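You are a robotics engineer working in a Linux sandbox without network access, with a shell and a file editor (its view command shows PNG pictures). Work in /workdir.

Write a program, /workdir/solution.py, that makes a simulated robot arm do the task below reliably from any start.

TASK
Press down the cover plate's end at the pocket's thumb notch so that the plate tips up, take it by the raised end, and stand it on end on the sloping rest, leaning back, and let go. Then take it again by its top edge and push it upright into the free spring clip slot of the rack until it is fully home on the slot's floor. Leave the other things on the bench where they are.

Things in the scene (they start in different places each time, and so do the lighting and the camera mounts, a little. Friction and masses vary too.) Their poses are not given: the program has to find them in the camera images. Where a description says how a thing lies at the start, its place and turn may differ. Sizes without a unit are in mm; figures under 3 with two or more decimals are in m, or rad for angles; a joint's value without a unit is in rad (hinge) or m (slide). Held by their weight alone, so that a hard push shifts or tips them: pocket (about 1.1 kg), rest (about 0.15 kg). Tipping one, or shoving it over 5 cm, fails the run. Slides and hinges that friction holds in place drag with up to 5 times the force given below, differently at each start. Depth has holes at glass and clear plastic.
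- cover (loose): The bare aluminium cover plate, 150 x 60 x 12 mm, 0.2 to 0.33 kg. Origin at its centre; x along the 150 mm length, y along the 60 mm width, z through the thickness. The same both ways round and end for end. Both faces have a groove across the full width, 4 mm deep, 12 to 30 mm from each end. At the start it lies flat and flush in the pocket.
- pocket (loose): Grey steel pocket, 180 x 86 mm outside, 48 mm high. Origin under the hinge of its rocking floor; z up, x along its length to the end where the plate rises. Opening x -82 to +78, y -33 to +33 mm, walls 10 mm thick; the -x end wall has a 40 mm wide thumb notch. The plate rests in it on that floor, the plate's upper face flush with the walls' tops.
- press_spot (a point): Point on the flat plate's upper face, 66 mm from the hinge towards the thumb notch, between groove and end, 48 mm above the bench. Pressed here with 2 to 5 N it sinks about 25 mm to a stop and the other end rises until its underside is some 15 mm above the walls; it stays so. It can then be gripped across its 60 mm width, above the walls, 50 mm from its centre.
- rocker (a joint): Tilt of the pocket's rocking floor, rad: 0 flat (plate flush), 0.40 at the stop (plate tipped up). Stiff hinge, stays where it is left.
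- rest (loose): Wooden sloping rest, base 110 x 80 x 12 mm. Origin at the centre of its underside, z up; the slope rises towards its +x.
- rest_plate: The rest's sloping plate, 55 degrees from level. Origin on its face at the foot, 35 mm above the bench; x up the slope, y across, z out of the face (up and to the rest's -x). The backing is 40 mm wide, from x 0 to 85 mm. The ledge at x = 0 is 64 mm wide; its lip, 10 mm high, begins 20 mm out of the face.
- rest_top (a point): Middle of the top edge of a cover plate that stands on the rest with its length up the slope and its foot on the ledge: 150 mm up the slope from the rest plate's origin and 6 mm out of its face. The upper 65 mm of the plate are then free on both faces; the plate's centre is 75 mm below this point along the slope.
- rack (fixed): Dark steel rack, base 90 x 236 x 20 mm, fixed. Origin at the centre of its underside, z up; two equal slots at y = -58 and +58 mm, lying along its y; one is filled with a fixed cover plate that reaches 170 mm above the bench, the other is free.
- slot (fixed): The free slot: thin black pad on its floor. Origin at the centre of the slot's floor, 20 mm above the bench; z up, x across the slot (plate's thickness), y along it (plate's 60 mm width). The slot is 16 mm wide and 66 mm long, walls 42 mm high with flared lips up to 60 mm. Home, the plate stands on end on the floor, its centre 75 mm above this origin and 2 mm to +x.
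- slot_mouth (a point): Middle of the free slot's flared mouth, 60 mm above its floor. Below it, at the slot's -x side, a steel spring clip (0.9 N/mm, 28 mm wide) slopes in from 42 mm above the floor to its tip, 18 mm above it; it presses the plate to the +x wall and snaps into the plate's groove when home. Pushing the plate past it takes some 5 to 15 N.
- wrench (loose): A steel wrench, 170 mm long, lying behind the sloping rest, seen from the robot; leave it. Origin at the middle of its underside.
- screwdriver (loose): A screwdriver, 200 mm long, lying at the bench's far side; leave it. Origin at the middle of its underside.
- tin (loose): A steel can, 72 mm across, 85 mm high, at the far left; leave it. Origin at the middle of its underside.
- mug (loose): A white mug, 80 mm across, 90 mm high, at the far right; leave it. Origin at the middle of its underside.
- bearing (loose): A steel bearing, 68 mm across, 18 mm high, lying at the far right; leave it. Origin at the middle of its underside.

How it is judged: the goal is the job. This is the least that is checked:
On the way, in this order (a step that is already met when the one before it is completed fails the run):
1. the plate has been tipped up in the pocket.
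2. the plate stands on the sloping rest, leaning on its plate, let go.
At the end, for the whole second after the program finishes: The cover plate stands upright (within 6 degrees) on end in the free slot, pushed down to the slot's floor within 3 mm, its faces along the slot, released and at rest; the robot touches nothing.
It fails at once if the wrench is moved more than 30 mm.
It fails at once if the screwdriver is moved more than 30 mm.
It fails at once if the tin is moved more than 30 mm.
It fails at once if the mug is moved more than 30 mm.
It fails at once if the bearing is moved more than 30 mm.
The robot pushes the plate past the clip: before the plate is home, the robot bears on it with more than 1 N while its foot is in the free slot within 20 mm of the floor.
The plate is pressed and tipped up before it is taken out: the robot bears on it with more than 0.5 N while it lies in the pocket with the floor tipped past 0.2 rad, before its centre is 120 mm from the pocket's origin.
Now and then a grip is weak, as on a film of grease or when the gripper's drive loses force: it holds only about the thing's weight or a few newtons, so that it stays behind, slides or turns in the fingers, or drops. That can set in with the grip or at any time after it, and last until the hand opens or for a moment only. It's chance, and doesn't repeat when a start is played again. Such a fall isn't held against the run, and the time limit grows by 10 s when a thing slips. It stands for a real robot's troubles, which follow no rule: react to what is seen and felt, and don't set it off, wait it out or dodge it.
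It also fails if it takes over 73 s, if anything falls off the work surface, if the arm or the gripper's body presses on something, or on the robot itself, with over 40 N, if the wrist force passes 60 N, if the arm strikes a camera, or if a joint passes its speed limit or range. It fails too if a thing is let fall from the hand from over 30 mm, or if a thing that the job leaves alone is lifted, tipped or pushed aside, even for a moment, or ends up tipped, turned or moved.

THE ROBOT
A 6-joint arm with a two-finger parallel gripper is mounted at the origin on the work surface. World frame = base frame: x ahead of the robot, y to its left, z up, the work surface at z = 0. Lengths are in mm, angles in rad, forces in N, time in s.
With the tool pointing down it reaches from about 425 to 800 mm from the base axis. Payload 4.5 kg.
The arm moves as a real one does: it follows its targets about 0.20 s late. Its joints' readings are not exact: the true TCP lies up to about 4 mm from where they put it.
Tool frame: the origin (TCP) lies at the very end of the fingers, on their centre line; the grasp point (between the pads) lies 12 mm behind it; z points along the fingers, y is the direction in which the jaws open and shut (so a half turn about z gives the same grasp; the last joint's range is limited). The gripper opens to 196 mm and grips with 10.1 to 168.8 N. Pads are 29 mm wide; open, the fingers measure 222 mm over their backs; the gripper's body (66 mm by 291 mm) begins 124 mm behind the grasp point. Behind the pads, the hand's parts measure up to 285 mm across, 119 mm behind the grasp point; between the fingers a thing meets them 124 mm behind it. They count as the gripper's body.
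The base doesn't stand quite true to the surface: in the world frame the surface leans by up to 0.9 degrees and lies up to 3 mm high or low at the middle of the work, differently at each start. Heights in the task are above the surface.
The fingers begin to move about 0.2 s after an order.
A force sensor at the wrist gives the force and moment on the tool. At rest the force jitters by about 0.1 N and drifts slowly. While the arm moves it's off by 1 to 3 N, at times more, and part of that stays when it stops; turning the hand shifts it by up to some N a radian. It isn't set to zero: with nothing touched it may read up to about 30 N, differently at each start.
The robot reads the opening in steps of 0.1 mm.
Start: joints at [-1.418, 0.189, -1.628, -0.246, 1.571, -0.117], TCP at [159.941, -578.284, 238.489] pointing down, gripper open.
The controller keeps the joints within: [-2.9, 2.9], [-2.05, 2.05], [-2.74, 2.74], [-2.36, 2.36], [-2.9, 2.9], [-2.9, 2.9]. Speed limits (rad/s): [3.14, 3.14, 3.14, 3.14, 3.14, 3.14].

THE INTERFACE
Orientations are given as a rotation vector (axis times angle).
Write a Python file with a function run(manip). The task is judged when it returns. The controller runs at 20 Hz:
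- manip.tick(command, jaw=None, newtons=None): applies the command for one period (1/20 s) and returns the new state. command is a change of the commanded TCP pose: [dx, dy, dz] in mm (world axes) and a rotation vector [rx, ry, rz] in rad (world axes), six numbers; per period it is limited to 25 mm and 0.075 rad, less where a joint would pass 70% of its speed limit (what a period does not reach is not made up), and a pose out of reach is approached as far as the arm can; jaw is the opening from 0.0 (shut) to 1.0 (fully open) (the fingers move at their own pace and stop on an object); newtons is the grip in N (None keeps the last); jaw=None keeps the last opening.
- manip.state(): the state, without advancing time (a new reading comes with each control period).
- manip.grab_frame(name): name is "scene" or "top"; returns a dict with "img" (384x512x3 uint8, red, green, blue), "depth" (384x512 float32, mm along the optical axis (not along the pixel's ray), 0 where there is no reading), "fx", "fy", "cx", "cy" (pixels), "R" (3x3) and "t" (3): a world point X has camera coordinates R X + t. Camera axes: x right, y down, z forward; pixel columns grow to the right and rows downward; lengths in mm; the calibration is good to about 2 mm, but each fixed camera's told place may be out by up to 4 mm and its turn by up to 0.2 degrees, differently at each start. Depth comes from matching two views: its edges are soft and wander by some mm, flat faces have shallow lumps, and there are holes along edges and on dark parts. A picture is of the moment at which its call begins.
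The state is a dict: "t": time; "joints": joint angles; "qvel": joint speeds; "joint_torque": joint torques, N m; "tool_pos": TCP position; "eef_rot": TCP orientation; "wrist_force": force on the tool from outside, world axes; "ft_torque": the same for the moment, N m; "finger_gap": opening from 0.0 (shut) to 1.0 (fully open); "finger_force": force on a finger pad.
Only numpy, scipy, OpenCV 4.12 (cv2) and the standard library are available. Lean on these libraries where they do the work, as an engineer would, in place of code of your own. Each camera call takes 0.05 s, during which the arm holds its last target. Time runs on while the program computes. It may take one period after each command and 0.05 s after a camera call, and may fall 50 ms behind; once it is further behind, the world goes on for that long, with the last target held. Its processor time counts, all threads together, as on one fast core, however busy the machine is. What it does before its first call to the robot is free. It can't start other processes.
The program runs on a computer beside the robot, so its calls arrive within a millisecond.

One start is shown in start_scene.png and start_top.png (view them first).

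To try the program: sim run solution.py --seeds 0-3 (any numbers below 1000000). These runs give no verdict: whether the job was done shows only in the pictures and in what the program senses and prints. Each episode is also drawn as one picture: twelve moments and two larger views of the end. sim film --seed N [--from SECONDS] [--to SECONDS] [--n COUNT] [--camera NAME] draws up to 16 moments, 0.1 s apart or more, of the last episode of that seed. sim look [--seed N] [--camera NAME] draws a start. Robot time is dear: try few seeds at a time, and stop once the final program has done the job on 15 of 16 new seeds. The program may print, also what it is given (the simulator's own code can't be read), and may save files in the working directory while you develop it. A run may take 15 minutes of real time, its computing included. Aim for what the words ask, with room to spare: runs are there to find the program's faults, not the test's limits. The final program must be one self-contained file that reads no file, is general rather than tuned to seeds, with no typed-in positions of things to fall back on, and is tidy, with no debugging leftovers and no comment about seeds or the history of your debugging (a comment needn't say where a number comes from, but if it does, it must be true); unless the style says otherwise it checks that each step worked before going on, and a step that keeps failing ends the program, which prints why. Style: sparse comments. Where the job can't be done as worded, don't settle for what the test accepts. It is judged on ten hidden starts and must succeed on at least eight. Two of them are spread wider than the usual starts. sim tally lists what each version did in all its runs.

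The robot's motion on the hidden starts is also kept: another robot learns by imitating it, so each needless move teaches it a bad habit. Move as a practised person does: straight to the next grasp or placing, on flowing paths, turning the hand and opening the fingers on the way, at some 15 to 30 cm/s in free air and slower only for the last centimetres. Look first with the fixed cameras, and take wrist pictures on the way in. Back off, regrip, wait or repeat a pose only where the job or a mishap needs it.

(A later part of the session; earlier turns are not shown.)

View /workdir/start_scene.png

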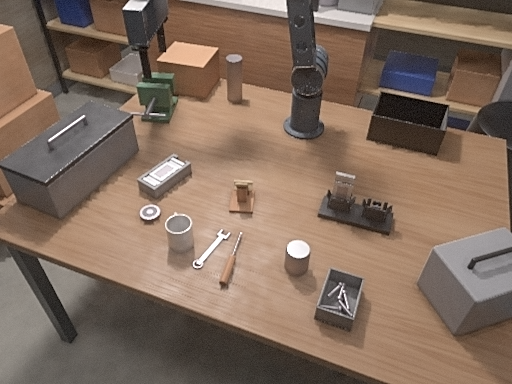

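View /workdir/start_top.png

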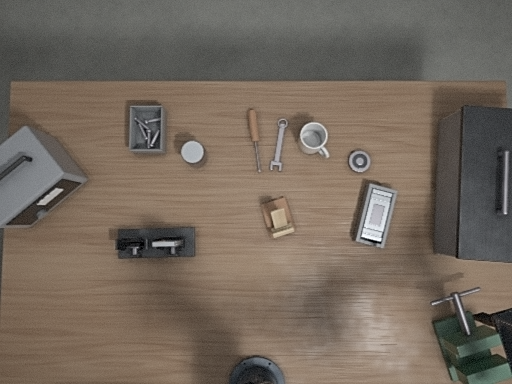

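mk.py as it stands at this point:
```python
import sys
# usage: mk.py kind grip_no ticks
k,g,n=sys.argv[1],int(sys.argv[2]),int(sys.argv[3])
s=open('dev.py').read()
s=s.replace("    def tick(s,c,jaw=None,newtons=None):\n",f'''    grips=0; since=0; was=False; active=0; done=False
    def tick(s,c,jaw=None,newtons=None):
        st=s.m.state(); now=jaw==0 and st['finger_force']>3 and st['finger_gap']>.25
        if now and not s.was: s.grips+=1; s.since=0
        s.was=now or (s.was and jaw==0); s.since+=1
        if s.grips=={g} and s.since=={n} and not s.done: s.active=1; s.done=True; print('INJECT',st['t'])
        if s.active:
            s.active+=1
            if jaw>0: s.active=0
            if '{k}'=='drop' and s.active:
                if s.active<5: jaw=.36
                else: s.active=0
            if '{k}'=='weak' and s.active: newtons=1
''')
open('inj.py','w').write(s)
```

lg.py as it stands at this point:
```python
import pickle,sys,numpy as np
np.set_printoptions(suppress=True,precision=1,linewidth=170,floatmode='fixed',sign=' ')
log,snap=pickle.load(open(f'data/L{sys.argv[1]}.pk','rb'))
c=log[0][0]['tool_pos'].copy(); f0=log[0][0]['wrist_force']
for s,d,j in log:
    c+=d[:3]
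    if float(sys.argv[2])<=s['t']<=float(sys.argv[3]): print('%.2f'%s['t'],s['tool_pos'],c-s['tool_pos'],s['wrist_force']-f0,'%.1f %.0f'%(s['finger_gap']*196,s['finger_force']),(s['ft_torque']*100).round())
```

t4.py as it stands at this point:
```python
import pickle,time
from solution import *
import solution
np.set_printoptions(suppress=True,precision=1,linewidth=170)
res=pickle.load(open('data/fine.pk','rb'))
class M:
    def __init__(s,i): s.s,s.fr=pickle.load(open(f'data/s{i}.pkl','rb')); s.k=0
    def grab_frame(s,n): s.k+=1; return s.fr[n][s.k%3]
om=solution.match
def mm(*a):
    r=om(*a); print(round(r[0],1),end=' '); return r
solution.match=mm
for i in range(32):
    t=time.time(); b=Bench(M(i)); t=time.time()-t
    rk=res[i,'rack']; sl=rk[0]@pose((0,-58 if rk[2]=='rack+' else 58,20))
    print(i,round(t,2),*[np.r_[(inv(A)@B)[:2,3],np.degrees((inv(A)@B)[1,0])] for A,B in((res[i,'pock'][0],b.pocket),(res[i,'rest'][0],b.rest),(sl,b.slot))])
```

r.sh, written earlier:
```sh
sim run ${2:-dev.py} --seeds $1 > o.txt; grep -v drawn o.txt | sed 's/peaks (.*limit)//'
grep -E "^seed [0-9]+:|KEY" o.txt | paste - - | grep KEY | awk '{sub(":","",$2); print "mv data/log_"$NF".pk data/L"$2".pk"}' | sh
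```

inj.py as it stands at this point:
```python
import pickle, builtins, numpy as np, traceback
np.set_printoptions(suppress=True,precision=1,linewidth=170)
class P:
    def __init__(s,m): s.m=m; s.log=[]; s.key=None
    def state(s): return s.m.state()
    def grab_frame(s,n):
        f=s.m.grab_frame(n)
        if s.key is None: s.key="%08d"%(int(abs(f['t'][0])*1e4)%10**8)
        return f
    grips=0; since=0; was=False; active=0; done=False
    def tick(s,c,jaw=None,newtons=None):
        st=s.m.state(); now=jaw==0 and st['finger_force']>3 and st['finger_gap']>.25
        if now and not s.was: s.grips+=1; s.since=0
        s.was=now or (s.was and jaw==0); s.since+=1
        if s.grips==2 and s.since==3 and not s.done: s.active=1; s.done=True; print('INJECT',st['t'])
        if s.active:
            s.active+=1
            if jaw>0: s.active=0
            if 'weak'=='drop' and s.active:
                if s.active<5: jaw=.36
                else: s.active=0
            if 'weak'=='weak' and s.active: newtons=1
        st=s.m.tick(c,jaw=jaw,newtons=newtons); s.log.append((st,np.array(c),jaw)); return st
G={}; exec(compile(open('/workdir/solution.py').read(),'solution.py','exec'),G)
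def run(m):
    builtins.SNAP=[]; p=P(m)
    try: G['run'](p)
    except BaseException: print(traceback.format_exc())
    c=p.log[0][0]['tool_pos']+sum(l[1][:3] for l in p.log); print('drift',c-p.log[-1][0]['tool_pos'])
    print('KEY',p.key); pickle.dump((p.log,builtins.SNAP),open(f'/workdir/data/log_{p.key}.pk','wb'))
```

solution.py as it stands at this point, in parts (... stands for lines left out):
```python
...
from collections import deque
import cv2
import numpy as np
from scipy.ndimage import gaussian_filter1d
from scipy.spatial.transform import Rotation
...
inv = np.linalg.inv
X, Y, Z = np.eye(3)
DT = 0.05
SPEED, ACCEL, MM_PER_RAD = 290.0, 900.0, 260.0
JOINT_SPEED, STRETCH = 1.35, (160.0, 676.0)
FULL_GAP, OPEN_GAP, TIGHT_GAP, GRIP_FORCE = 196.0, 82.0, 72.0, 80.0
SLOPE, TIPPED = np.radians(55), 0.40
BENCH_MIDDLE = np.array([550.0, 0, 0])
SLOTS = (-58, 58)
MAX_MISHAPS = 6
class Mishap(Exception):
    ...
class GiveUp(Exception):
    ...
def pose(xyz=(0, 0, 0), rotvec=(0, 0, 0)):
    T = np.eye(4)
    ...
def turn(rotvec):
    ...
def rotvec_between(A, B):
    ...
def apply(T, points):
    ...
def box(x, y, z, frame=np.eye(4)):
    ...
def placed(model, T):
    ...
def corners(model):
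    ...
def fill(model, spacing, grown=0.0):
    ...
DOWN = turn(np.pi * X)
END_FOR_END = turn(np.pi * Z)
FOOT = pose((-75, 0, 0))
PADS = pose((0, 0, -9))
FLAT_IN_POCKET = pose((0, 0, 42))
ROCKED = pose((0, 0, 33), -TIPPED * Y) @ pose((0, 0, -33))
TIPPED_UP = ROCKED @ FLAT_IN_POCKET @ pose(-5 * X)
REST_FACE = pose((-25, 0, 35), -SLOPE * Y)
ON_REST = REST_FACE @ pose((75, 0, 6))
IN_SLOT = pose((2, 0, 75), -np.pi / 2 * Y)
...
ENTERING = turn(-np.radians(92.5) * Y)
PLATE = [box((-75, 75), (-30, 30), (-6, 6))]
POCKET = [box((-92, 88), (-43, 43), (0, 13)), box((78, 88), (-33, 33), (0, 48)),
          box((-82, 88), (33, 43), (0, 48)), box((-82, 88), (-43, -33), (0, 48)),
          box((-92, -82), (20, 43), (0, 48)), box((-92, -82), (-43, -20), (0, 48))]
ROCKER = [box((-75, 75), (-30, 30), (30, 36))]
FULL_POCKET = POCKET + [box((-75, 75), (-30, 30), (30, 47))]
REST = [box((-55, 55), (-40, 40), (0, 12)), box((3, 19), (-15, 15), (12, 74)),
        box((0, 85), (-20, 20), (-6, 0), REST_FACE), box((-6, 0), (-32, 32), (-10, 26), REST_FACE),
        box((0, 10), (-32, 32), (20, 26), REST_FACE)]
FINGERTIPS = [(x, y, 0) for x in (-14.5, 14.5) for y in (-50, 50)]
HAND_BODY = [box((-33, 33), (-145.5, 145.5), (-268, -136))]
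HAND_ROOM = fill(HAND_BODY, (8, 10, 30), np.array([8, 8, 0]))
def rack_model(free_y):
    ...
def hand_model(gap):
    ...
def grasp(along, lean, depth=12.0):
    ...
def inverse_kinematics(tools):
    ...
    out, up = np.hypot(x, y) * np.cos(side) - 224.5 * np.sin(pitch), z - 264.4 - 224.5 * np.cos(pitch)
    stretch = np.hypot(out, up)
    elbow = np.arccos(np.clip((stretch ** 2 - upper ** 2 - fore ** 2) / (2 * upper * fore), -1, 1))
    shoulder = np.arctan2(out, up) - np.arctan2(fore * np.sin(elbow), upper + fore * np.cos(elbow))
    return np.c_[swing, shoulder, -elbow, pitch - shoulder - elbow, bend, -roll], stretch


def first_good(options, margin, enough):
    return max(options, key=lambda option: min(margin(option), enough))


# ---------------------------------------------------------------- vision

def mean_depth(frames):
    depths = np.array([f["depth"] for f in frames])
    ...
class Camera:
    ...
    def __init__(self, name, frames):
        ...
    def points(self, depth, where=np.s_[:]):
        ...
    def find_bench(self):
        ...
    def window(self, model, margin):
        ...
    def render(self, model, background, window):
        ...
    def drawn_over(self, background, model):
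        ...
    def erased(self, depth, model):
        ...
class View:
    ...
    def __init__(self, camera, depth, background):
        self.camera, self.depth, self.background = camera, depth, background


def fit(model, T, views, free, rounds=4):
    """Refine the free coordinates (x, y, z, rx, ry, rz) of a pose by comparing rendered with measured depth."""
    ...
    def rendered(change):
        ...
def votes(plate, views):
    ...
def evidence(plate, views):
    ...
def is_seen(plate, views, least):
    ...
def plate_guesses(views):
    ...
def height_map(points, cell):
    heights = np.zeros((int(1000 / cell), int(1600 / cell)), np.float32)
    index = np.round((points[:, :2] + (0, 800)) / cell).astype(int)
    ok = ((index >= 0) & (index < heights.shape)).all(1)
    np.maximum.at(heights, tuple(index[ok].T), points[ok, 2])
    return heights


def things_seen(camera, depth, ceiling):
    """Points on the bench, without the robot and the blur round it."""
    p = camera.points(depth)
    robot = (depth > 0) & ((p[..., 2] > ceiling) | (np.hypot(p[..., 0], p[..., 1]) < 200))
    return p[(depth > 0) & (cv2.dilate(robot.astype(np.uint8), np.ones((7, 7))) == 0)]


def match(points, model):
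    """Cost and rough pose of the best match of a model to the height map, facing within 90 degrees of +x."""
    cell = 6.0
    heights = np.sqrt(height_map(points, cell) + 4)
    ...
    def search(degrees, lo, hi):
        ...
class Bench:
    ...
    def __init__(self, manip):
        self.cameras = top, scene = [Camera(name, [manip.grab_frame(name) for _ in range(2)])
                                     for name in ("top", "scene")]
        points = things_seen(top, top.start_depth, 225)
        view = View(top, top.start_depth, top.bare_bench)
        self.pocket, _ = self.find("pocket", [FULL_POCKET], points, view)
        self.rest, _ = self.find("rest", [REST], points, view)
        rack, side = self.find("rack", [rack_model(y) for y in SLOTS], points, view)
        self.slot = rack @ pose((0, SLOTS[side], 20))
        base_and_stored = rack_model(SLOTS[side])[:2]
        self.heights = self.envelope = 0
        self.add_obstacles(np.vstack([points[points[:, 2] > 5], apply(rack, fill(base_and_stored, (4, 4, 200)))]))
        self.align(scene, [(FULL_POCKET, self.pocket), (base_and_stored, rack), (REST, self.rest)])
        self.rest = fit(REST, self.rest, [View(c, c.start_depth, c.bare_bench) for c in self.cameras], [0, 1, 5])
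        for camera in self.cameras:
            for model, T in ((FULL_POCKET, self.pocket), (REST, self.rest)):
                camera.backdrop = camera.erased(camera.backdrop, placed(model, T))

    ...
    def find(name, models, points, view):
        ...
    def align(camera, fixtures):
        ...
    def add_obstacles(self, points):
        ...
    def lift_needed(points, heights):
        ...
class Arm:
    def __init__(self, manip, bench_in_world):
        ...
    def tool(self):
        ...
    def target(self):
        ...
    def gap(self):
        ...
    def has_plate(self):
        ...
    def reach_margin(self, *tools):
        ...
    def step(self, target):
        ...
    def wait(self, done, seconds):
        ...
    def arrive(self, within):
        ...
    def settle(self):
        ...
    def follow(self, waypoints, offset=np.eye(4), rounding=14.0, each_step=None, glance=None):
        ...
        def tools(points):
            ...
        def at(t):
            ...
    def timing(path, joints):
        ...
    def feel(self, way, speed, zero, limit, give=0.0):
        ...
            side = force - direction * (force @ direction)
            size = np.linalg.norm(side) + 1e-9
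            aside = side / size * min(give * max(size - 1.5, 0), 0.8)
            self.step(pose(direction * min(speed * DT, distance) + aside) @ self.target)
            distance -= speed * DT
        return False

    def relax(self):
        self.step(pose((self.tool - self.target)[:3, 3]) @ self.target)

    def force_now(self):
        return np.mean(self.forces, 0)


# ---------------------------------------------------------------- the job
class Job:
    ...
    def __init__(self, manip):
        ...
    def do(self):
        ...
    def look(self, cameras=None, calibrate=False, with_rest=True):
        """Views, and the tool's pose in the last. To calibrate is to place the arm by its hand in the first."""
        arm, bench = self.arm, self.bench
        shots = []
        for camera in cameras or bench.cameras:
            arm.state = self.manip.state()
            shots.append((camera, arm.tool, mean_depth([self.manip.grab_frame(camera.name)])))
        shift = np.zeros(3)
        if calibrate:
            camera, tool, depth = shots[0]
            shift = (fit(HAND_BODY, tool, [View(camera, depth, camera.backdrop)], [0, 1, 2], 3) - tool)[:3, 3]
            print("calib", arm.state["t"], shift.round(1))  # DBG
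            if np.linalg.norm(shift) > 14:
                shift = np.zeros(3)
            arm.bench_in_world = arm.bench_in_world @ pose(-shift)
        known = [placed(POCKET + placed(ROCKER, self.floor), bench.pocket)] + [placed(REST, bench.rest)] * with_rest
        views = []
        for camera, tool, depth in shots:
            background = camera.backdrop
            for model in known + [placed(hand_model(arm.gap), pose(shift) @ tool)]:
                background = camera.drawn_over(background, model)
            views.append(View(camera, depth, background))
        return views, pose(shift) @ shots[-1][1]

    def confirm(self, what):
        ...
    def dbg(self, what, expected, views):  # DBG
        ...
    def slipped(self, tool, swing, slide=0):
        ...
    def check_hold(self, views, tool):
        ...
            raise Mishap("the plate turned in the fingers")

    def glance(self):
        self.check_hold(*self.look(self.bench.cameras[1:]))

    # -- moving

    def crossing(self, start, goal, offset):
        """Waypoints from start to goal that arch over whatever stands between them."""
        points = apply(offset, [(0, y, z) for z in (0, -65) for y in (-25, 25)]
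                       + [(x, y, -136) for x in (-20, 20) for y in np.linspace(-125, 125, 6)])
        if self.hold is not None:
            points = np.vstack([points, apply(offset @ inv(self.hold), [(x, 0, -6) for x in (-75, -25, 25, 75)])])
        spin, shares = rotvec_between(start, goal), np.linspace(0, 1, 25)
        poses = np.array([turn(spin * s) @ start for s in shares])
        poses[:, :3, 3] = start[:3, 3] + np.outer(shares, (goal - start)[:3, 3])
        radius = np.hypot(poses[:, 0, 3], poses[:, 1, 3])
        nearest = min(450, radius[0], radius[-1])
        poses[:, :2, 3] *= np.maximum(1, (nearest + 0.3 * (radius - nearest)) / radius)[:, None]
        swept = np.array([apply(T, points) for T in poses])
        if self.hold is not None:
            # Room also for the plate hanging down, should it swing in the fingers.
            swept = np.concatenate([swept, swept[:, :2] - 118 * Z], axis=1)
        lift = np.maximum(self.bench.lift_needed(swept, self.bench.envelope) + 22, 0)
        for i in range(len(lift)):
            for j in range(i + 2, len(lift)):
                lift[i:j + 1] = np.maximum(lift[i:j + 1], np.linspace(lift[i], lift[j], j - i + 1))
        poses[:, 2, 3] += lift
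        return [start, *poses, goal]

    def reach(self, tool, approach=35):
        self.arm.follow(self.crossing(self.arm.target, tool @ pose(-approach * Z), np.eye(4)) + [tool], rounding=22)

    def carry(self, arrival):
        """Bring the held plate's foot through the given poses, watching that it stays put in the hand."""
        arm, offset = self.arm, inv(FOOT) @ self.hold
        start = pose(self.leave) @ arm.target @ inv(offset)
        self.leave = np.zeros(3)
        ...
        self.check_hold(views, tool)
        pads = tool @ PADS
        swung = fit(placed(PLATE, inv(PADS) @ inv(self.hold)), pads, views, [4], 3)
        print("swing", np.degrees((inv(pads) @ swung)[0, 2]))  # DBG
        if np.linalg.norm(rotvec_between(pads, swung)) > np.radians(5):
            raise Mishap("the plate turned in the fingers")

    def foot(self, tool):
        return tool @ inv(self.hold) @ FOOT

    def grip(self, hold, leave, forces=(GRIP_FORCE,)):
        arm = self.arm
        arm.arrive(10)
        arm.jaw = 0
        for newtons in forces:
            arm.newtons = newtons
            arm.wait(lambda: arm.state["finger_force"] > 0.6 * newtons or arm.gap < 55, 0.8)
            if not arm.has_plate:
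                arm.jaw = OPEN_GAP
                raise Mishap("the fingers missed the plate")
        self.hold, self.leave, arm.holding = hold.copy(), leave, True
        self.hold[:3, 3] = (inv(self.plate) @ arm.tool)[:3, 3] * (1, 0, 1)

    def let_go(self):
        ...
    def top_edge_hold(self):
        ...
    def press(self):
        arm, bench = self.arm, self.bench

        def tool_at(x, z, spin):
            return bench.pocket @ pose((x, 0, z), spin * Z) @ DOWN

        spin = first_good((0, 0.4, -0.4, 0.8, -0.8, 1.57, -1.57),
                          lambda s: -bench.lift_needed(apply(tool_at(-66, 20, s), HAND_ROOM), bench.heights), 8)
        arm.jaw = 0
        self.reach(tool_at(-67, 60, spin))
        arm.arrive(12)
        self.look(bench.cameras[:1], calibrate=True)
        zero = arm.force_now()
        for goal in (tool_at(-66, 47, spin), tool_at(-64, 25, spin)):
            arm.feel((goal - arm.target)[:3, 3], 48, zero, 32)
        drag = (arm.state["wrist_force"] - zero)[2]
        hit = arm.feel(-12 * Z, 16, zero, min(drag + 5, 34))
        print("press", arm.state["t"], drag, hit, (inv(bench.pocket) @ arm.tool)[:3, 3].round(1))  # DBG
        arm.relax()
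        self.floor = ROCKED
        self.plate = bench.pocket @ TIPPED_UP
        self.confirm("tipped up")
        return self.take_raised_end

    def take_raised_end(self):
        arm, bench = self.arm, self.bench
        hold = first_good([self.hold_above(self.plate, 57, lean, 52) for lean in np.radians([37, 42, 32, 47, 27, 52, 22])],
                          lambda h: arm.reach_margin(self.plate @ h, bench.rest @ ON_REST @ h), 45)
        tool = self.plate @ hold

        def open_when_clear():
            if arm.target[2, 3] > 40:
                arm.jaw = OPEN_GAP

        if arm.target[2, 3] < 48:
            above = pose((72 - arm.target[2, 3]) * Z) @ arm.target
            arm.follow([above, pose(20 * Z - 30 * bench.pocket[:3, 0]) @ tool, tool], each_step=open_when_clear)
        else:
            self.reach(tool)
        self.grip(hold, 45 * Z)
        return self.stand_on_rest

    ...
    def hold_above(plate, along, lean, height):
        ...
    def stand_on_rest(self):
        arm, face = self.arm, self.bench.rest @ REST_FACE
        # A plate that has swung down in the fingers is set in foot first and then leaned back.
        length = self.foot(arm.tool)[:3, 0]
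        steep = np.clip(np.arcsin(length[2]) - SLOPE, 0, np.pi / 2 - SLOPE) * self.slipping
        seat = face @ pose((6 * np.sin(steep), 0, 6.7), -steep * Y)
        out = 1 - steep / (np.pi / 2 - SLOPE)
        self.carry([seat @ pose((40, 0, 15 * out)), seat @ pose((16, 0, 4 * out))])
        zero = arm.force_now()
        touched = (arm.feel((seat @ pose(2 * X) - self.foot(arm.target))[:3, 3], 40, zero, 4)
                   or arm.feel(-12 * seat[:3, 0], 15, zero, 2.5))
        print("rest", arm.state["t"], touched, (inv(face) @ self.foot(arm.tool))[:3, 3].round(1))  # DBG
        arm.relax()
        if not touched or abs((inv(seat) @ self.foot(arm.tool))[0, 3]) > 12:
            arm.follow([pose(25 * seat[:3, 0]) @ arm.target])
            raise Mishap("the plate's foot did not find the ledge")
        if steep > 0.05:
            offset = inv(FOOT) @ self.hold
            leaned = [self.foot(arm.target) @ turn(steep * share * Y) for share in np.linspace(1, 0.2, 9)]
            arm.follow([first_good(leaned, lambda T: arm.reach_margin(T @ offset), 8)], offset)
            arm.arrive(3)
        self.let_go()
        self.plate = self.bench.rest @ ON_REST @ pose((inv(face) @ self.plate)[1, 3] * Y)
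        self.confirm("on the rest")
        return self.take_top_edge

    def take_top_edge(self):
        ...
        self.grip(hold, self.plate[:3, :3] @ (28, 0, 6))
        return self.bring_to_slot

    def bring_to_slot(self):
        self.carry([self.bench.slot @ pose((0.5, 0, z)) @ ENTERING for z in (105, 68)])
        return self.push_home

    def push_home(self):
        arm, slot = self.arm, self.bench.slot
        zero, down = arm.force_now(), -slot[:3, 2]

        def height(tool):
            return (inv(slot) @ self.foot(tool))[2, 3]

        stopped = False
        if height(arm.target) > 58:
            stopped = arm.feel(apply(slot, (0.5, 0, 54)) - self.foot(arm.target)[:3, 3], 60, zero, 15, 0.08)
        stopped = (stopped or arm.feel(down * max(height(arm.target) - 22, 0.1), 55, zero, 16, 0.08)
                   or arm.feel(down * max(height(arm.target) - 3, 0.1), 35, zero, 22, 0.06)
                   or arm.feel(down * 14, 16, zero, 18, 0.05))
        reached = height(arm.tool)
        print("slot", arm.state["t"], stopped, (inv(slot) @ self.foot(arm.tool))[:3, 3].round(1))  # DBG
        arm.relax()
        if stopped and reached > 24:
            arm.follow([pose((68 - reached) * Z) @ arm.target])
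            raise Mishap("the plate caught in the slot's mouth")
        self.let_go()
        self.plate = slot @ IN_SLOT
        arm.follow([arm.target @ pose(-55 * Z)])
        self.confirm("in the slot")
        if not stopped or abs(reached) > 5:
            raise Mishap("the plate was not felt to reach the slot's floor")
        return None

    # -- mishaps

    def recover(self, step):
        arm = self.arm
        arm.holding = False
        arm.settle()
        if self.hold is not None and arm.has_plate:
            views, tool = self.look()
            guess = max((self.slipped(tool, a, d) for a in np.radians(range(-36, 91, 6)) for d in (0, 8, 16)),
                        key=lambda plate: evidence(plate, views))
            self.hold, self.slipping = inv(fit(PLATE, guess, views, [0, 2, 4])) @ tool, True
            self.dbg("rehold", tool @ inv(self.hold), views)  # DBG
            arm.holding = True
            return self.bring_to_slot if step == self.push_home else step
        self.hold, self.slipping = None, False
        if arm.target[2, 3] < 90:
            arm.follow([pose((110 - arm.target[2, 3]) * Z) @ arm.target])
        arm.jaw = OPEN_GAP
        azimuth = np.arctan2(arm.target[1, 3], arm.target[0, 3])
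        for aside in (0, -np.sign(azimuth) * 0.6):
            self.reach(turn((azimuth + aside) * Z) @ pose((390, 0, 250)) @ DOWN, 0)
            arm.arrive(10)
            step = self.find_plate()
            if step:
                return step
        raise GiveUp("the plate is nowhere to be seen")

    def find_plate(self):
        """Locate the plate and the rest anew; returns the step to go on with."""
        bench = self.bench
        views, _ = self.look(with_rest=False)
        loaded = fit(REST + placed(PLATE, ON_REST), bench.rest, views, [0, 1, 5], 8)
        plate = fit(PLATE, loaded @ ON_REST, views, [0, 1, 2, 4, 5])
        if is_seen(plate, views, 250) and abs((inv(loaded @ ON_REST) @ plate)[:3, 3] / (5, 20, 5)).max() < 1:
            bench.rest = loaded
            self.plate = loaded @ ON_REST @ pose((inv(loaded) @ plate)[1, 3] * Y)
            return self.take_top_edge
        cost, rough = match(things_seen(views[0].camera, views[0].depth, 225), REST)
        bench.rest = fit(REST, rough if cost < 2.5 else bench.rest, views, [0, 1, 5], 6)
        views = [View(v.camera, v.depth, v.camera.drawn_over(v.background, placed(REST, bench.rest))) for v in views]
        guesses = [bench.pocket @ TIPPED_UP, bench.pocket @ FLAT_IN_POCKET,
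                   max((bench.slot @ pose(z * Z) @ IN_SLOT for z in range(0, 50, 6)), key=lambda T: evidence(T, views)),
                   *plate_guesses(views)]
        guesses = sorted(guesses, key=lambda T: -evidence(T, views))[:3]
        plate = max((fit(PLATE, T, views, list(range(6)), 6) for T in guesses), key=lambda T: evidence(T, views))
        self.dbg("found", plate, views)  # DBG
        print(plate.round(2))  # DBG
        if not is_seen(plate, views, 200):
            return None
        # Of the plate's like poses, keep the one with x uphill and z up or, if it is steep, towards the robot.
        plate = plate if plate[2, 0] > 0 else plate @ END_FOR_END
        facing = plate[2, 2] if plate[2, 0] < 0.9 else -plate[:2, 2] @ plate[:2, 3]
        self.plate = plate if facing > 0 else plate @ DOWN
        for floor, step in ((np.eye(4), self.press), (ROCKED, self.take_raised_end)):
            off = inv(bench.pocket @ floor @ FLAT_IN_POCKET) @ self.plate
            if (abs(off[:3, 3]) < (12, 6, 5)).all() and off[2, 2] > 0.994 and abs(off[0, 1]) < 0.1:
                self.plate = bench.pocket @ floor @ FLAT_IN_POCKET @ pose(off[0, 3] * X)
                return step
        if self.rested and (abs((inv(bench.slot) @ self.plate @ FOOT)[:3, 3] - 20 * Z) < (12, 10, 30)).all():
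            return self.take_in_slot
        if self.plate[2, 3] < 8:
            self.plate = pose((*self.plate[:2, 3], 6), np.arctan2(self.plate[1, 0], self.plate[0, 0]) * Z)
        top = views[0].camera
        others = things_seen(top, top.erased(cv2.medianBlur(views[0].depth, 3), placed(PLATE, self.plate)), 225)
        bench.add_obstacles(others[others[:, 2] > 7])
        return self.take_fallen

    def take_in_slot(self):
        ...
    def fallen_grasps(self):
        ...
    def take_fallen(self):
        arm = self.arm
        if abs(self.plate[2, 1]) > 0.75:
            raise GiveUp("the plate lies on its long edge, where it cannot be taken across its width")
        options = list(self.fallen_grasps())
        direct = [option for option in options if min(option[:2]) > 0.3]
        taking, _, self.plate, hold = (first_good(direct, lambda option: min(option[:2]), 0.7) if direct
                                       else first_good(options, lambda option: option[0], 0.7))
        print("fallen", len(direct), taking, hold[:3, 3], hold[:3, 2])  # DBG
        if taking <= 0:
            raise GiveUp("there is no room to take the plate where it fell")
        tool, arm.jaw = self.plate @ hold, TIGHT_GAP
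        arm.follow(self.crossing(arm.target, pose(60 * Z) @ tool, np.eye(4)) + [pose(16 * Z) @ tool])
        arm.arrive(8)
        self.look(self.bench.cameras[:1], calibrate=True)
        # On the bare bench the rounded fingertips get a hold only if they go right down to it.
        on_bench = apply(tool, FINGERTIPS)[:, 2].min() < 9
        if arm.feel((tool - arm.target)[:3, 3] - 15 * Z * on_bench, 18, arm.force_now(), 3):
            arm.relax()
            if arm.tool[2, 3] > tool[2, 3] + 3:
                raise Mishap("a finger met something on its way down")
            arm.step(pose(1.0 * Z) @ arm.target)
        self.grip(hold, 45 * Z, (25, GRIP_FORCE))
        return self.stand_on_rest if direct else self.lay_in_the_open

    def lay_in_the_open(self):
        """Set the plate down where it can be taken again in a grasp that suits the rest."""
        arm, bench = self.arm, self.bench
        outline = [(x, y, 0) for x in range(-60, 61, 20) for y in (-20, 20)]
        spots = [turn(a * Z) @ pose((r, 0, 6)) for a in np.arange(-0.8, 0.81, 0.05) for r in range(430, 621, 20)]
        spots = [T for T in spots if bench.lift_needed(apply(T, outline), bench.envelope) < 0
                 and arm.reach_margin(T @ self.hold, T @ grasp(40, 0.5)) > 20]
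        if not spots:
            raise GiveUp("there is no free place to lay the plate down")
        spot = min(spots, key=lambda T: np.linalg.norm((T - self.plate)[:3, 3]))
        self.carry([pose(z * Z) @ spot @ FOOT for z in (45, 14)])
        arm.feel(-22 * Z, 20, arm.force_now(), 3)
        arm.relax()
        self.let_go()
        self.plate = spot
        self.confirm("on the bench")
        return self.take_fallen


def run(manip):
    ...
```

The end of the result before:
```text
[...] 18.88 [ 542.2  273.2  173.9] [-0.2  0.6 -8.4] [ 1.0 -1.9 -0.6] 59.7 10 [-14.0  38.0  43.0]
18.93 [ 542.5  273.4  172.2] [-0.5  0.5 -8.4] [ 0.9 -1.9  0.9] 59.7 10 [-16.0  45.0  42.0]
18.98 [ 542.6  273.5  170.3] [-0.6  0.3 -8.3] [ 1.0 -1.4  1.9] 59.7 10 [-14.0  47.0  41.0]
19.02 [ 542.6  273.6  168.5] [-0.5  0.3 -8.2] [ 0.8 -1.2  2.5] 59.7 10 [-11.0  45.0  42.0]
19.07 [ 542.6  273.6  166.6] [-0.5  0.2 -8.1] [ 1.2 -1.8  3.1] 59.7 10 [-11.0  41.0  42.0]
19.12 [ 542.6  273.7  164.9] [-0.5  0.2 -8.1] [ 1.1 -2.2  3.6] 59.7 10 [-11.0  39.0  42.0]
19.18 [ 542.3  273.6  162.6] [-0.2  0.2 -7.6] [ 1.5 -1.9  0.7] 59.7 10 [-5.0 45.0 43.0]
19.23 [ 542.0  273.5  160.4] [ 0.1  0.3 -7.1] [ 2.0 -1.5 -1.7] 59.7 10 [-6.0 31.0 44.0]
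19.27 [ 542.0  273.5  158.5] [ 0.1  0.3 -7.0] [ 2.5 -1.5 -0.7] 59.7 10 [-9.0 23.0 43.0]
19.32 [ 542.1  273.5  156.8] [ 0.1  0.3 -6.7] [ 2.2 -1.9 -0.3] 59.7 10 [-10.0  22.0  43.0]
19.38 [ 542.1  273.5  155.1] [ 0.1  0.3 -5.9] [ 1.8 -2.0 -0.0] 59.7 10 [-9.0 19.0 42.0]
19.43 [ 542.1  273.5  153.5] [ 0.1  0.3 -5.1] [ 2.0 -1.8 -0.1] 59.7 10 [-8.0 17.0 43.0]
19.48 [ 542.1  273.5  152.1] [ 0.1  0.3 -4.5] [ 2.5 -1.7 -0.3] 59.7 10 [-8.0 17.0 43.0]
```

```bash
cd /workdir; python3 - <<'E'
s=open('solution.py').read()
def rep(a,b,n=1):
    global s
    assert s.count(a)>=1,a
    s=s.replace(a,b)
rep('''lambda: arm.state["finger_force"] > 0.6 * newtons or arm.gap < 55, 0.8)''','''lambda: arm.gap < 55 or arm.has_plate and arm.state["finger_force"] > 0.6 * newtons, 0.8)''')
rep('''        if arm.feel((tool - arm.target)[:3, 3] - 15 * Z * on_bench, 18, arm.force_now(), 3):
''','''        zero = arm.force_now()
        if arm.feel((tool - arm.target)[:3, 3], 22, zero, 3) or on_bench and arm.feel(-12 * Z, 7, zero, 2.5):
''')
a=s.index("    def push_home("); b=s.index("        if stopped and reached > 24:")
s=s[:a]+'''    def push_home(self):
        arm, slot = self.arm, self.bench.slot
        zero = arm.force_now()

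        def height(tool):
            return (inv(slot) @ self.foot(tool))[2, 3]

        def push():
            for level, speed, limit in ((22, 55, 18), (3, 35, 22), (-11, 16, 18)):
                way = level - height(arm.target)
                if way < 0 and arm.feel(way * slot[:3, 2], speed, zero, limit, 0.07):
                    return True
            return False

        if height(arm.target) > 58:
            arm.feel(apply(slot, (0, 0, 54)) - self.foot(arm.target)[:3, 3], 60, zero, 15)
        stopped = push()
        for nudge in ((-2, 0, 2), (4, 0, 2), (-2, 2.5, 2), (0, -5, 2)):
            if not stopped or height(arm.tool) < 6:
                break
            print("nudge", arm.state["t"], height(arm.tool))  # DBG
            arm.relax(slot[:3, :3] @ nudge)
            arm.wait(lambda: False, 0.25)
            stopped = push()
        reached = height(arm.tool)
        print("slot", arm.state["t"], stopped, (inv(slot) @ self.foot(arm.tool))[:3, 3].round(1))  # DBG
        arm.relax()
'''+s[b:]
rep("pose((0.5, 0, z))","pose(z * Z)")
rep("abs(reached) > 5","abs(reached) > 6")
rep('''    def relax(self):
        self.step(pose((self.tool - self.target)[:3, 3]) @ self.target)
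''','''    def relax(self, shift=0):
        self.step(pose((self.tool - self.target)[:3, 3] + shift) @ self.target)
''')
rep('''            arm.relax()
            if arm.tool[2, 3] > tool[2, 3] + 3:
                raise Mishap("a finger met something on its way down")
            arm.step(pose(1.0 * Z) @ arm.target)
''','''            arm.relax(1.2 * Z)
            if arm.tool[2, 3] > tool[2, 3] + 4:
                raise Mishap("a finger met something on its way down")
''')
rep('''        self.camera, self.depth, self.background = camera, depth, background
''','''        self.camera, self.depth, self.background = camera, depth, background

    def knowing(self, model, T):
        return View(self.camera, self.depth, self.camera.drawn_over(self.background, placed(model, T)))
''')
rep('''        known = [placed(POCKET + placed(ROCKER, self.floor), bench.pocket)] + [placed(REST, bench.rest)] * with_rest
        views = []
        for camera, tool, depth in shots:
            background = camera.backdrop
            for model in known + [placed(hand_model(arm.gap), pose(shift) @ tool)]:
                background = camera.drawn_over(background, model)
            views.append(View(camera, depth, background))
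''','''        views = [View(camera, depth, camera.backdrop).knowing(POCKET + placed(ROCKER, self.floor), bench.pocket)
                 .knowing(hand_model(arm.gap), pose(shift) @ tool) for camera, tool, depth in shots]
        if with_rest:
            views = [view.knowing(REST, bench.rest) for view in views]
''')
rep("views = [View(v.camera, v.depth, v.camera.drawn_over(v.background, placed(REST, bench.rest))) for v in views]","views = [view.knowing(REST, bench.rest) for view in views]")
rep('''            arm.follow([pose(25 * seat[:3, 0]) @ arm.target])
''','''            arm.follow([pose(40 * seat[:3, 0]) @ arm.target])
            views, tool = self.look(with_rest=False)
            views = [view.knowing(PLATE, tool @ inv(self.hold)) for view in views]
            self.bench.rest = fit(REST, self.bench.rest, views, [0, 1, 5], 8)
''')
rep('''        if arm.target[2, 3] < 90:
            arm.follow([pose((110 - arm.target[2, 3]) * Z) @ arm.target])
        arm.jaw = OPEN_GAP
        azimuth = np.arctan2(arm.target[1, 3], arm.target[0, 3])
        for aside in (0, -np.sign(azimuth) * 0.6):
            self.reach(turn((azimuth + aside) * Z) @ pose((390, 0, 250)) @ DOWN, 0)
''','''        azimuth = np.arctan2(arm.target[1, 3], arm.target[0, 3])
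        for aside in (0, -np.sign(azimuth) * 0.6):
            clear = pose(max(120 - arm.target[2, 3], 35) * Z) @ arm.target
            out_of_view = turn((azimuth + aside) * Z) @ pose((390, 0, 260)) @ DOWN
            arm.follow(self.crossing(clear, out_of_view, np.eye(4)), each_step=self.open_when_clear)
''')
rep('''
        def open_when_clear():
            if arm.target[2, 3] > 40:
                arm.jaw = OPEN_GAP

''','')
rep("            arm.follow([above, pose(20 * Z - 30 * bench.pocket[:3, 0]) @ tool, tool], each_step=open_when_clear)","            over = pose(20 * Z - 30 * bench.pocket[:3, 0]) @ tool\n            arm.follow([above, over, tool], each_step=self.open_when_clear)")
rep('''    def foot(self, tool):
''','''    def open_when_clear(self):
        if self.arm.target[2, 3] > 40:
            self.arm.jaw = OPEN_GAP

    def foot(self, tool):
''')
rep('''    def reach(self, tool, approach=35):
        self.arm.follow(self.crossing(self.arm.target, tool @ pose(-approach * Z), np.eye(4)) + [tool], rounding=22)
''','''    def reach(self, tool):
        self.arm.follow(self.crossing(self.arm.target, tool @ pose(-35 * Z)) + [tool], rounding=22)
''')
rep("def crossing(self, start, goal, offset):","def crossing(self, start, goal, offset=np.eye(4)):")
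rep("out_of_view, np.eye(4))","out_of_view)")
rep("pose(60 * Z) @ tool, np.eye(4))","pose(60 * Z) @ tool)")
a=s.index("        for floor, step in ((np.eye(4)"); b=s.index("        if self.rested and")
s=s[:a]+'''        in_pocket = inv(bench.pocket @ FLAT_IN_POCKET) @ self.plate
        if (abs(in_pocket[:3, 3]) < (18, 6, 8)).all() and abs(in_pocket[1, 1]) > 0.99:
            tilt = np.arcsin(in_pocket[2, 0])
            if tilt < TIPPED - 0.1:
                return self.press
            if tilt < TIPPED + 0.1 and in_pocket[0, 0] > 0:
                self.plate = bench.pocket @ TIPPED_UP
                return self.take_raised_end
'''+s[b:]
rep('''        hold = first_good([self.hold_above(self.plate, 57, lean, 52) for lean in np.radians([37, 42, 32, 47, 27, 52, 22])],
''','''        leans = np.radians([37, 42, 32, 47, 27, 52, 22])
        hold = first_good([self.hold_above(self.plate, 57, lean, 52) for lean in leans],
''')
rep('''def first_good(options, margin, enough):
''','''def first_good(options, margin, enough):
    """The first option with enough margin, or else the one with the most."""
''')
open('solution.py','w').write(s)
E
python3 mk.py drop 2 22; python3 - <<'E'
s=open('inj.py').read()
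s=s.replace("open('/workdir/solution.py').read()","open('/workdir/solution.py').read().replace('if min(option[:2]) > 0.3]','if min(option[:2]) > 0.3 and hasattr(self,\"x\")]; self.x=1')")
open('inj.py','w').write(s)
E
sh r.sh 16 inj.py| grep -v "^    hold"; python3 mk.py weak 2 3; sh r.sh 18 inj.py| grep -v "^    hold"; sh r.sh 28,24,26 | grep -v "^    hold"
```

```text
seed 16: ran (21.41 s, 0.46 s of it while the program computed)
  : {'wrist_N': 24.47, 'joint_speed': 0.43}
  printed:
    calib 3.0583 [-4.5 -1.7  0.7]
    press 4.5583 9.186202715523654 True [-63.6  -1.8  20.4]
    tipped up 4.66 660 42
    calib 9.1083 [ 0.2 -0.5 -1.1]
    swing 1.7254466485375386
    rest 9.8583 True [ 0.2 -0.1  6.8]
    on the rest 10.26 147 9
    INJECT 13.7583
    14.1 s: the plate slipped out of the fingers.
    found 16.06 713 63
    [[ -0.9  -0.4  -0.  419.6]
     [  0.4  -0.9   0.  256.7]
     [ -0.   -0.    1.    4.8]
     [  0.    0.    0.    1. ]]
    fallen 0 1.1249999999999987 [36.9  0.   0.3] [-0.3 -0.  -1. ]
    calib 18.0083 [ 0.7  0.4 -0.4]
    Stopped: there is no free place to lay the plate down.
    drift [0.9 0.2 0.9]
    KEY 00238111
1 run
seed 18: ran (18.82 s, 0.28 s of it while the program computed)
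  : {'wrist_N': 19.56, 'joint_speed': 0.44}
  printed:
    calib 2.675 [-0.   0.7 -3.9]
    press 3.875 4.881719301638187 True [-63.1  -0.4  21.9]
    tipped up 3.98 457 45
    calib 8.725 [ 1.  -0.6  0.3]
    swing -0.09871388408459965
    rest 9.475 True [ 1.6 -0.6  6.9]
    on the rest 9.88 93 10
    INJECT 12.025
    12.5 s: the plate turned in the fingers.
    rehold 12.97 598 5
    calib 14.475 [0.3 0.8 0.1]
    swing 0.3089173147768844
    slot 16.575 True [ 4.5 -0.1 -0.2]
    in the slot 17.48 435 7
    The plate is home.
    drift [-3.7  0.6 16.3]
    KEY 00108143
1 run
seed 28: ran (25.57 s, 0.38 s of it while the program computed)
  : {'wrist_N': 23.95, 'joint_speed': 0.45}
  printed:
    calib 4.5917 [-1.8  0.5  2.7]
    press 6.1417 10.039355173550963 True [-62.8   0.2  19.8]
    tipped up 6.24 587 111
    8.3 s: the plate slipped out of the fingers.
    found 10.44 954 82
    [[  0.9  -0.1  -0.4 537.8]
     [  0.1   1.   -0.  311.1]
     [  0.4  -0.    0.9  36.4]
     [  0.    0.    0.    1. ]]
    calib 15.325 [-0.4  1.1 -0.2]
    swing 0.7121454597244025
    rest 16.225 True [-0.7 -0.4  6.9]
    on the rest 16.62 90 18
    calib 21.325 [ 1.   0.6 -0.6]
    swing -0.6409296584257763
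    slot 23.325 True [ 3.  -1.3 -0.1]
    in the slot 24.23 447 21
    The plate is home.
    drift [-6.8 -0.9 15.4]
    KEY 00085343
seed 24: ran (18.98 s, 0.18 s of it while the program computed)
  : {'wrist_N': 28.29, 'joint_speed': 0.43}
  printed:
    calib 2.4833 [-2.9  3.2 -1.5]
    press 3.8333 9.196628079274962 True [-63.3  -1.6  21.5]
    tipped up 3.93 628 50
    calib 8.5833 [ 0.1  0.5 -0.4]
    swing 0.9799374489903153
    rest 9.3333 True [ 0.7 -0.2  6.8]
    on the rest 9.73 105 11
    calib 14.7333 [ 1.5 -0.3  1.3]
    swing -0.5787172682661793
    slot 16.7333 True [3.4 0.6 1.2]
    in the slot 17.63 546 7
    The plate is home.
    drift [-5.7  1.  16.2]
    KEY 00015432
seed 26: ran (21.02 s, 0.17 s of it while the program computed)
  : {'wrist_N': 25.5, 'joint_speed': 0.43}
  printed:
    calib 4.725 [-1.5  0.2  0.1]
    press 6.125 9.807843391944555 True [-62.6   0.3  21.4]
    tipped up 6.22 616 36
    calib 10.425 [-2.   0.8 -0.8]
    swing 1.107510016966371
    rest 11.125 True [ 1.3 -0.4  7. ]
    on the rest 11.53 191 20
    calib 16.775 [-1.2 -1.5 -0.3]
    swing 2.1470031189091143
    slot 18.775 True [ 3.7 -0.5  0.6]
    in the slot 19.68 304 23
    The plate is home.
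    drift [-1.3  0.5 17.1]
    KEY 00158558
3 run
```

```bash
cd /workdir; python3 lg.py 28 7.6 8.4; python3 - <<'E'
s=open('solution.py').read()
def rep(a,b,n=1):
    global s
    assert s.count(a)>=1,a
    s=s.replace(a,b)
rep('''def things_seen(camera, depth, ceiling):
    """Points on the bench, without the robot and the blur round it."""
    p = camera.points(depth)
    robot = (depth > 0) & ((p[..., 2] > ceiling) | (np.hypot(p[..., 0], p[..., 1]) < 200))
    return p[(depth > 0) & (cv2.dilate(robot.astype(np.uint8), np.ones((7, 7))) == 0)]
''','''def things_seen(camera, depth):
    """Points that stand out of the bench, without the robot and the blur round it."""
    p = camera.points(depth)
    z = np.where(depth > 0, p[..., 2], 0).astype(np.float32)
    robot = (z > 225) | (z > 20) & (np.hypot(p[..., 0], p[..., 1]) < 200)
    raised = (z > 12) | (z > 4) & (cv2.medianBlur(z, 3) > 4.5)
    return p[raised & (cv2.dilate(robot.astype(np.uint8), np.ones((7, 7))) == 0)]
''')
rep("top.start_depth, 225)","top.start_depth)")
rep("views[0].depth, 225)","views[0].depth)")
rep("points[points[:, 2] > 5]","points")
rep('''        others = things_seen(top, top.erased(cv2.medianBlur(views[0].depth, 3), placed(PLATE, self.plate)), 225)
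        bench.add_obstacles(others[others[:, 2] > 7])
''','''        others = things_seen(top, top.erased(views[0].depth, placed(PLATE, self.plate)))
        bench.add_obstacles(others[others[:, 2] > 10])
''')
rep("bench.envelope) < 0\n","bench.envelope) < 1\n")
open('solution.py','w').write(s)
E
OMP_NUM_THREADS=1 python3 t4.py | cut -c1-110 | awk 'NR%2==0'
python3 mk.py drop 2 22; python3 - <<'E'
s=open('inj.py').read()
s=s.replace("open('/workdir/solution.py').read()","open('/workdir/solution.py').read().replace('if min(option[:2]) > 0.3]','if min(option[:2]) > 0.3 and hasattr(self,\"x\")]; self.x=1')")
open('inj.py','w').write(s)
E
sh r.sh 16 inj.py| grep -v "^    hold"
```

```text
7.64 [ 588.3  316.2   62.2] [ 2.9  1.2 -2.5] [ 0.5  0.8 -0.2] 82.0 0 [ -35.0 -145.0    3.0]
7.69 [ 589.3  316.5   61.7] [ 1.8  0.9 -1.9] [ 0.3  0.9 -0.0] 82.0 0 [ -35.0 -142.0    3.0]
7.74 [ 590.0  316.6   61.4] [ 1.1  0.8 -1.6] [ 0.4  0.7  0.2] 82.0 0 [ -35.0 -140.0    3.0]
7.79 [ 590.5  316.8   61.2] [ 0.7  0.6 -1.4] [ 0.6  1.1 -0.1] 77.1 0 [ -36.0 -138.0    4.0]
7.84 [ 590.7  316.9   61.0] [ 0.4  0.5 -1.3] [ 0.5  1.1 -0.3] 68.3 0 [ -37.0 -138.0    4.0]
7.89 [ 590.9  316.9   60.9] [ 0.2  0.5 -1.2] [-0.5  0.4  1.4] 59.1 82 [ -56.0 -113.0   11.0]
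7.94 [ 590.9  316.9   60.9] [ 0.2  0.5  0.3] [-2.3 -0.3  2.8] 58.9 80 [-69.0 -54.0  11.0]
7.99 [ 590.9  316.9   60.9] [ 0.2  0.5  3.4] [-0.1  0.6 -1.0] 58.9 80 [ -41.0 -133.0    6.0]
8.04 [ 590.9  316.9   61.2] [ 0.2  0.5  8.7] [ 0.6  0.9 -1.9] 58.9 80 [ -27.0 -160.0    0.0]
8.09 [ 590.6  316.8   61.8] [  0.4   0.6  15.9] [ 0.6  1.1 -3.3] 59.1 60 [ -35.0 -165.0    5.0]
8.14 [ 590.1  316.6   64.1] [  0.8   0.8  23.7] [-0.8  0.8 -4.5] 59.5 19 [ -34.0 -142.0    5.0]
8.19 [ 589.9  316.5   68.7] [  0.8   0.8  31.6] [-1.0  0.6 -4.6] 59.5 16 [ -35.0 -143.0    4.0]
8.24 [ 590.2  316.6   75.5] [  0.5   0.7  39.0] [ 0.5  1.2 -3.9] 59.1 16 [ -34.0 -146.0    4.0]
8.29 [ 590.5  316.8   84.4] [  0.0   0.6  44.6] [-0.6  1.1 -0.9] 43.7 0 [ -36.0 -142.0    4.0]
8.34 [ 590.9  316.9   95.1] [-0.3  0.4 34.0] [ 0.2  1.3 -0.8] 21.6 0 [ -36.0 -138.0    4.0]
8.39 [ 591.5  317.1  106.0] [-1.0  0.2 23.1] [ 0.2  0.8  1.9] 7.5 0 [ -36.0 -131.0    4.0]
1.0 1.0 1.6 3.8 1 0.88 [ 0.4  0.9 -0.1] [-0.4 -0.   0.2] [-0.7 -1.  -0.2]
1.0 1.0 4.2 2.2 3 0.84 [ 0.2 -2.5 -0.2] [-0.1  0.1  1.4] [-1.7  2.4  0.2]
1.2 0.6 3.9 1.7 5 0.95 [-0.5 -0.3 -0.2] [-0.2  0.2  0.2] [-0.6  0.1  0.2]
0.8 0.8 4.0 1.9 7 1.01 [ 1.2 -1.8 -0.2] [ 0.  -0.4  0. ] [ 0.5  1.7 -0. ]
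0.8 0.7 2.0 4.2 9 1.05 [-0.2  0.3 -0.1] [ 0.7 -1.3 -0.9] [-0.1 -0.3  0.2]
0.8 0.7 1.7 3.7 11 1.01 [-1.   0.7 -0. ] [0.6 0.3 1.1] [ 0.1 -0.4 -0.2]
1.2 0.8 3.1 1.1 13 0.99 [0.1 1.6 0. ] [-0.3 -0.5  1.1] [-0.5 -1.1  0.3]
1.0 1.0 1.4 3.3 15 0.75 [ 0.4  0.5 -0.1] [ 0.3 -0.8  1.4] [-0.7 -0.4 -0.2]
0.9 0.8 3.7 1.7 17 1.09 [-0.1  0.5  0. ] [-0.3 -0.5  1. ] [-0.2 -0.6 -0.1]
0.9 0.8 1.3 3.5 19 1.09 [ 1.1 -1.6 -0.1] [-0.  -0.5  0.2] [0.2 1.2 0. ]
0.8 0.7 3.8 1.7 21 0.93 [-0.8 -2.  -0.2] [ 0.8  0.1 -1.1] [-0.4  3.4  0.3]
1.2 0.9 1.6 3.6 23 0.95 [-0.7  1.6  0. ] [ 0.3  0.  -0.4] [-0.6 -1.2 -0.2]
0.8 1.3 3.7 1.5 25 1.06 [-0.1 -1.3  0. ] [0.1 0.5 0.4] [-0.1  0.5  0.2]
0.7 1.2 3.3 1.6 27 0.73 [ 0.8 -0.5  0.1] [ 0.2  0.4 -0.9] [-1.   1.1 -0. ]
1.1 0.8 1.5 3.6 29 0.77 [0.1 0.3 0.1] [ 0.  -0.5  0.2] [-0.5 -0.  -0.2]
1.0 0.6 1.9 3.7 31 0.7 [-0.9 -2.7  0.1] [0.5 0.5 0.5] [-0.2  3.3 -0.4]
seed 16: stopped at 24.63 s: the arm or the gripper's body pressed on something with over 40 N (gripper body/arm wrist3 on stored_c2) (24.63 s, 0.33 s of it while the program computed)
  : {'wrist_N': 40.66, 'joint_speed': 0.43}
  printed:
    calib 2.8917 [-4.5 -1.9  0.9]
    press 4.3917 10.30506612856347 True [-63.6  -1.9  20.4]
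    tipped up 4.49 665 36
    calib 8.9417 [ 0.1 -0.8 -1.3]
    swing 2.315232213028206
    rest 9.7417 True [ 0.1 -0.1  6.6]
    on the rest 10.14 151 4
    INJECT 13.6417
    13.9 s: the plate slipped out of the fingers.
    found 15.94 748 53
    [[ -0.9  -0.5  -0.  419.8]
     [  0.5  -0.9  -0.  265.3]
     [  0.   -0.    1.    4.9]
     [  0.    0.    0.    1. ]]
    fallen 0 1.0915181518472363 [34.9 -0.   2.8] [-0.4 -0.  -0.9]
    calib 19.0333 [1.7 0.5 0.1]
    Traceback (most recent call last):
      File "/workdir/inj.py", line 27, in run
        try: G['run'](p)
             ~~~~~~~~^^^
      File "solution.py", line 942, in run
        Job(manip).do()
        ~~~~~~~~~~~~~^^
      File "solution.py", line 532, in do
        step = step()
      File "solution.py", line 931, in lay_in_the_open
        self.carry([pose(z * Z) @ spot @ FOOT for z in (45, 14)])
        ~~~~~~~~~~^^^^^^^^^^^^^^^^^^^^^^^^^^^^^^^^^^^^^^^^^^^^^^^
      File "solution.py", line 627, in carry
        arm.arrive(9)
        ~~~~~~~~~~^^^
      File "solution.py", line 433, in arrive
        return self.wait(lambda: np.linalg.norm((self.tool - self.target)[:3, 3]) < within, 0.6)
               ~~~~~~~~~^^^^^^^^^^^^^^^^^^^^^^^^^^^^^^^^^^^^^^^^^^^^^^^^^^^^^^^^^^^^^^^^^^^^^^^^
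      File "solution.py", line 429, in wait
        self.step(self.target)
        ~~~~~~~~~^^^^^^^^^^^^^
      File "solution.py", line 418, in step
        self.state = self.manip.tick(np.r_[shift, spin] * share, jaw=self.jaw / FULL_GAP, newtons=self.newtons)
                     ~~~~~~~~~~~~~~~^^^^^^^^^^^^^^^^^^^^^^^^^^^^^^^^^^^^^^^^^^^^^^^^^^^^^^^^^^^^^^^^^^^^^^^^^^^
      File "/workdir/inj.py", line 23, in tick
        st=s.m.tick(c,jaw=jaw,newtons=newtons); s.log.append((st,np.array(c),jaw)); return st
    Over: ended
    
    drift [  0.    0.1 -20.1]
    KEY 00238111
1 run
```

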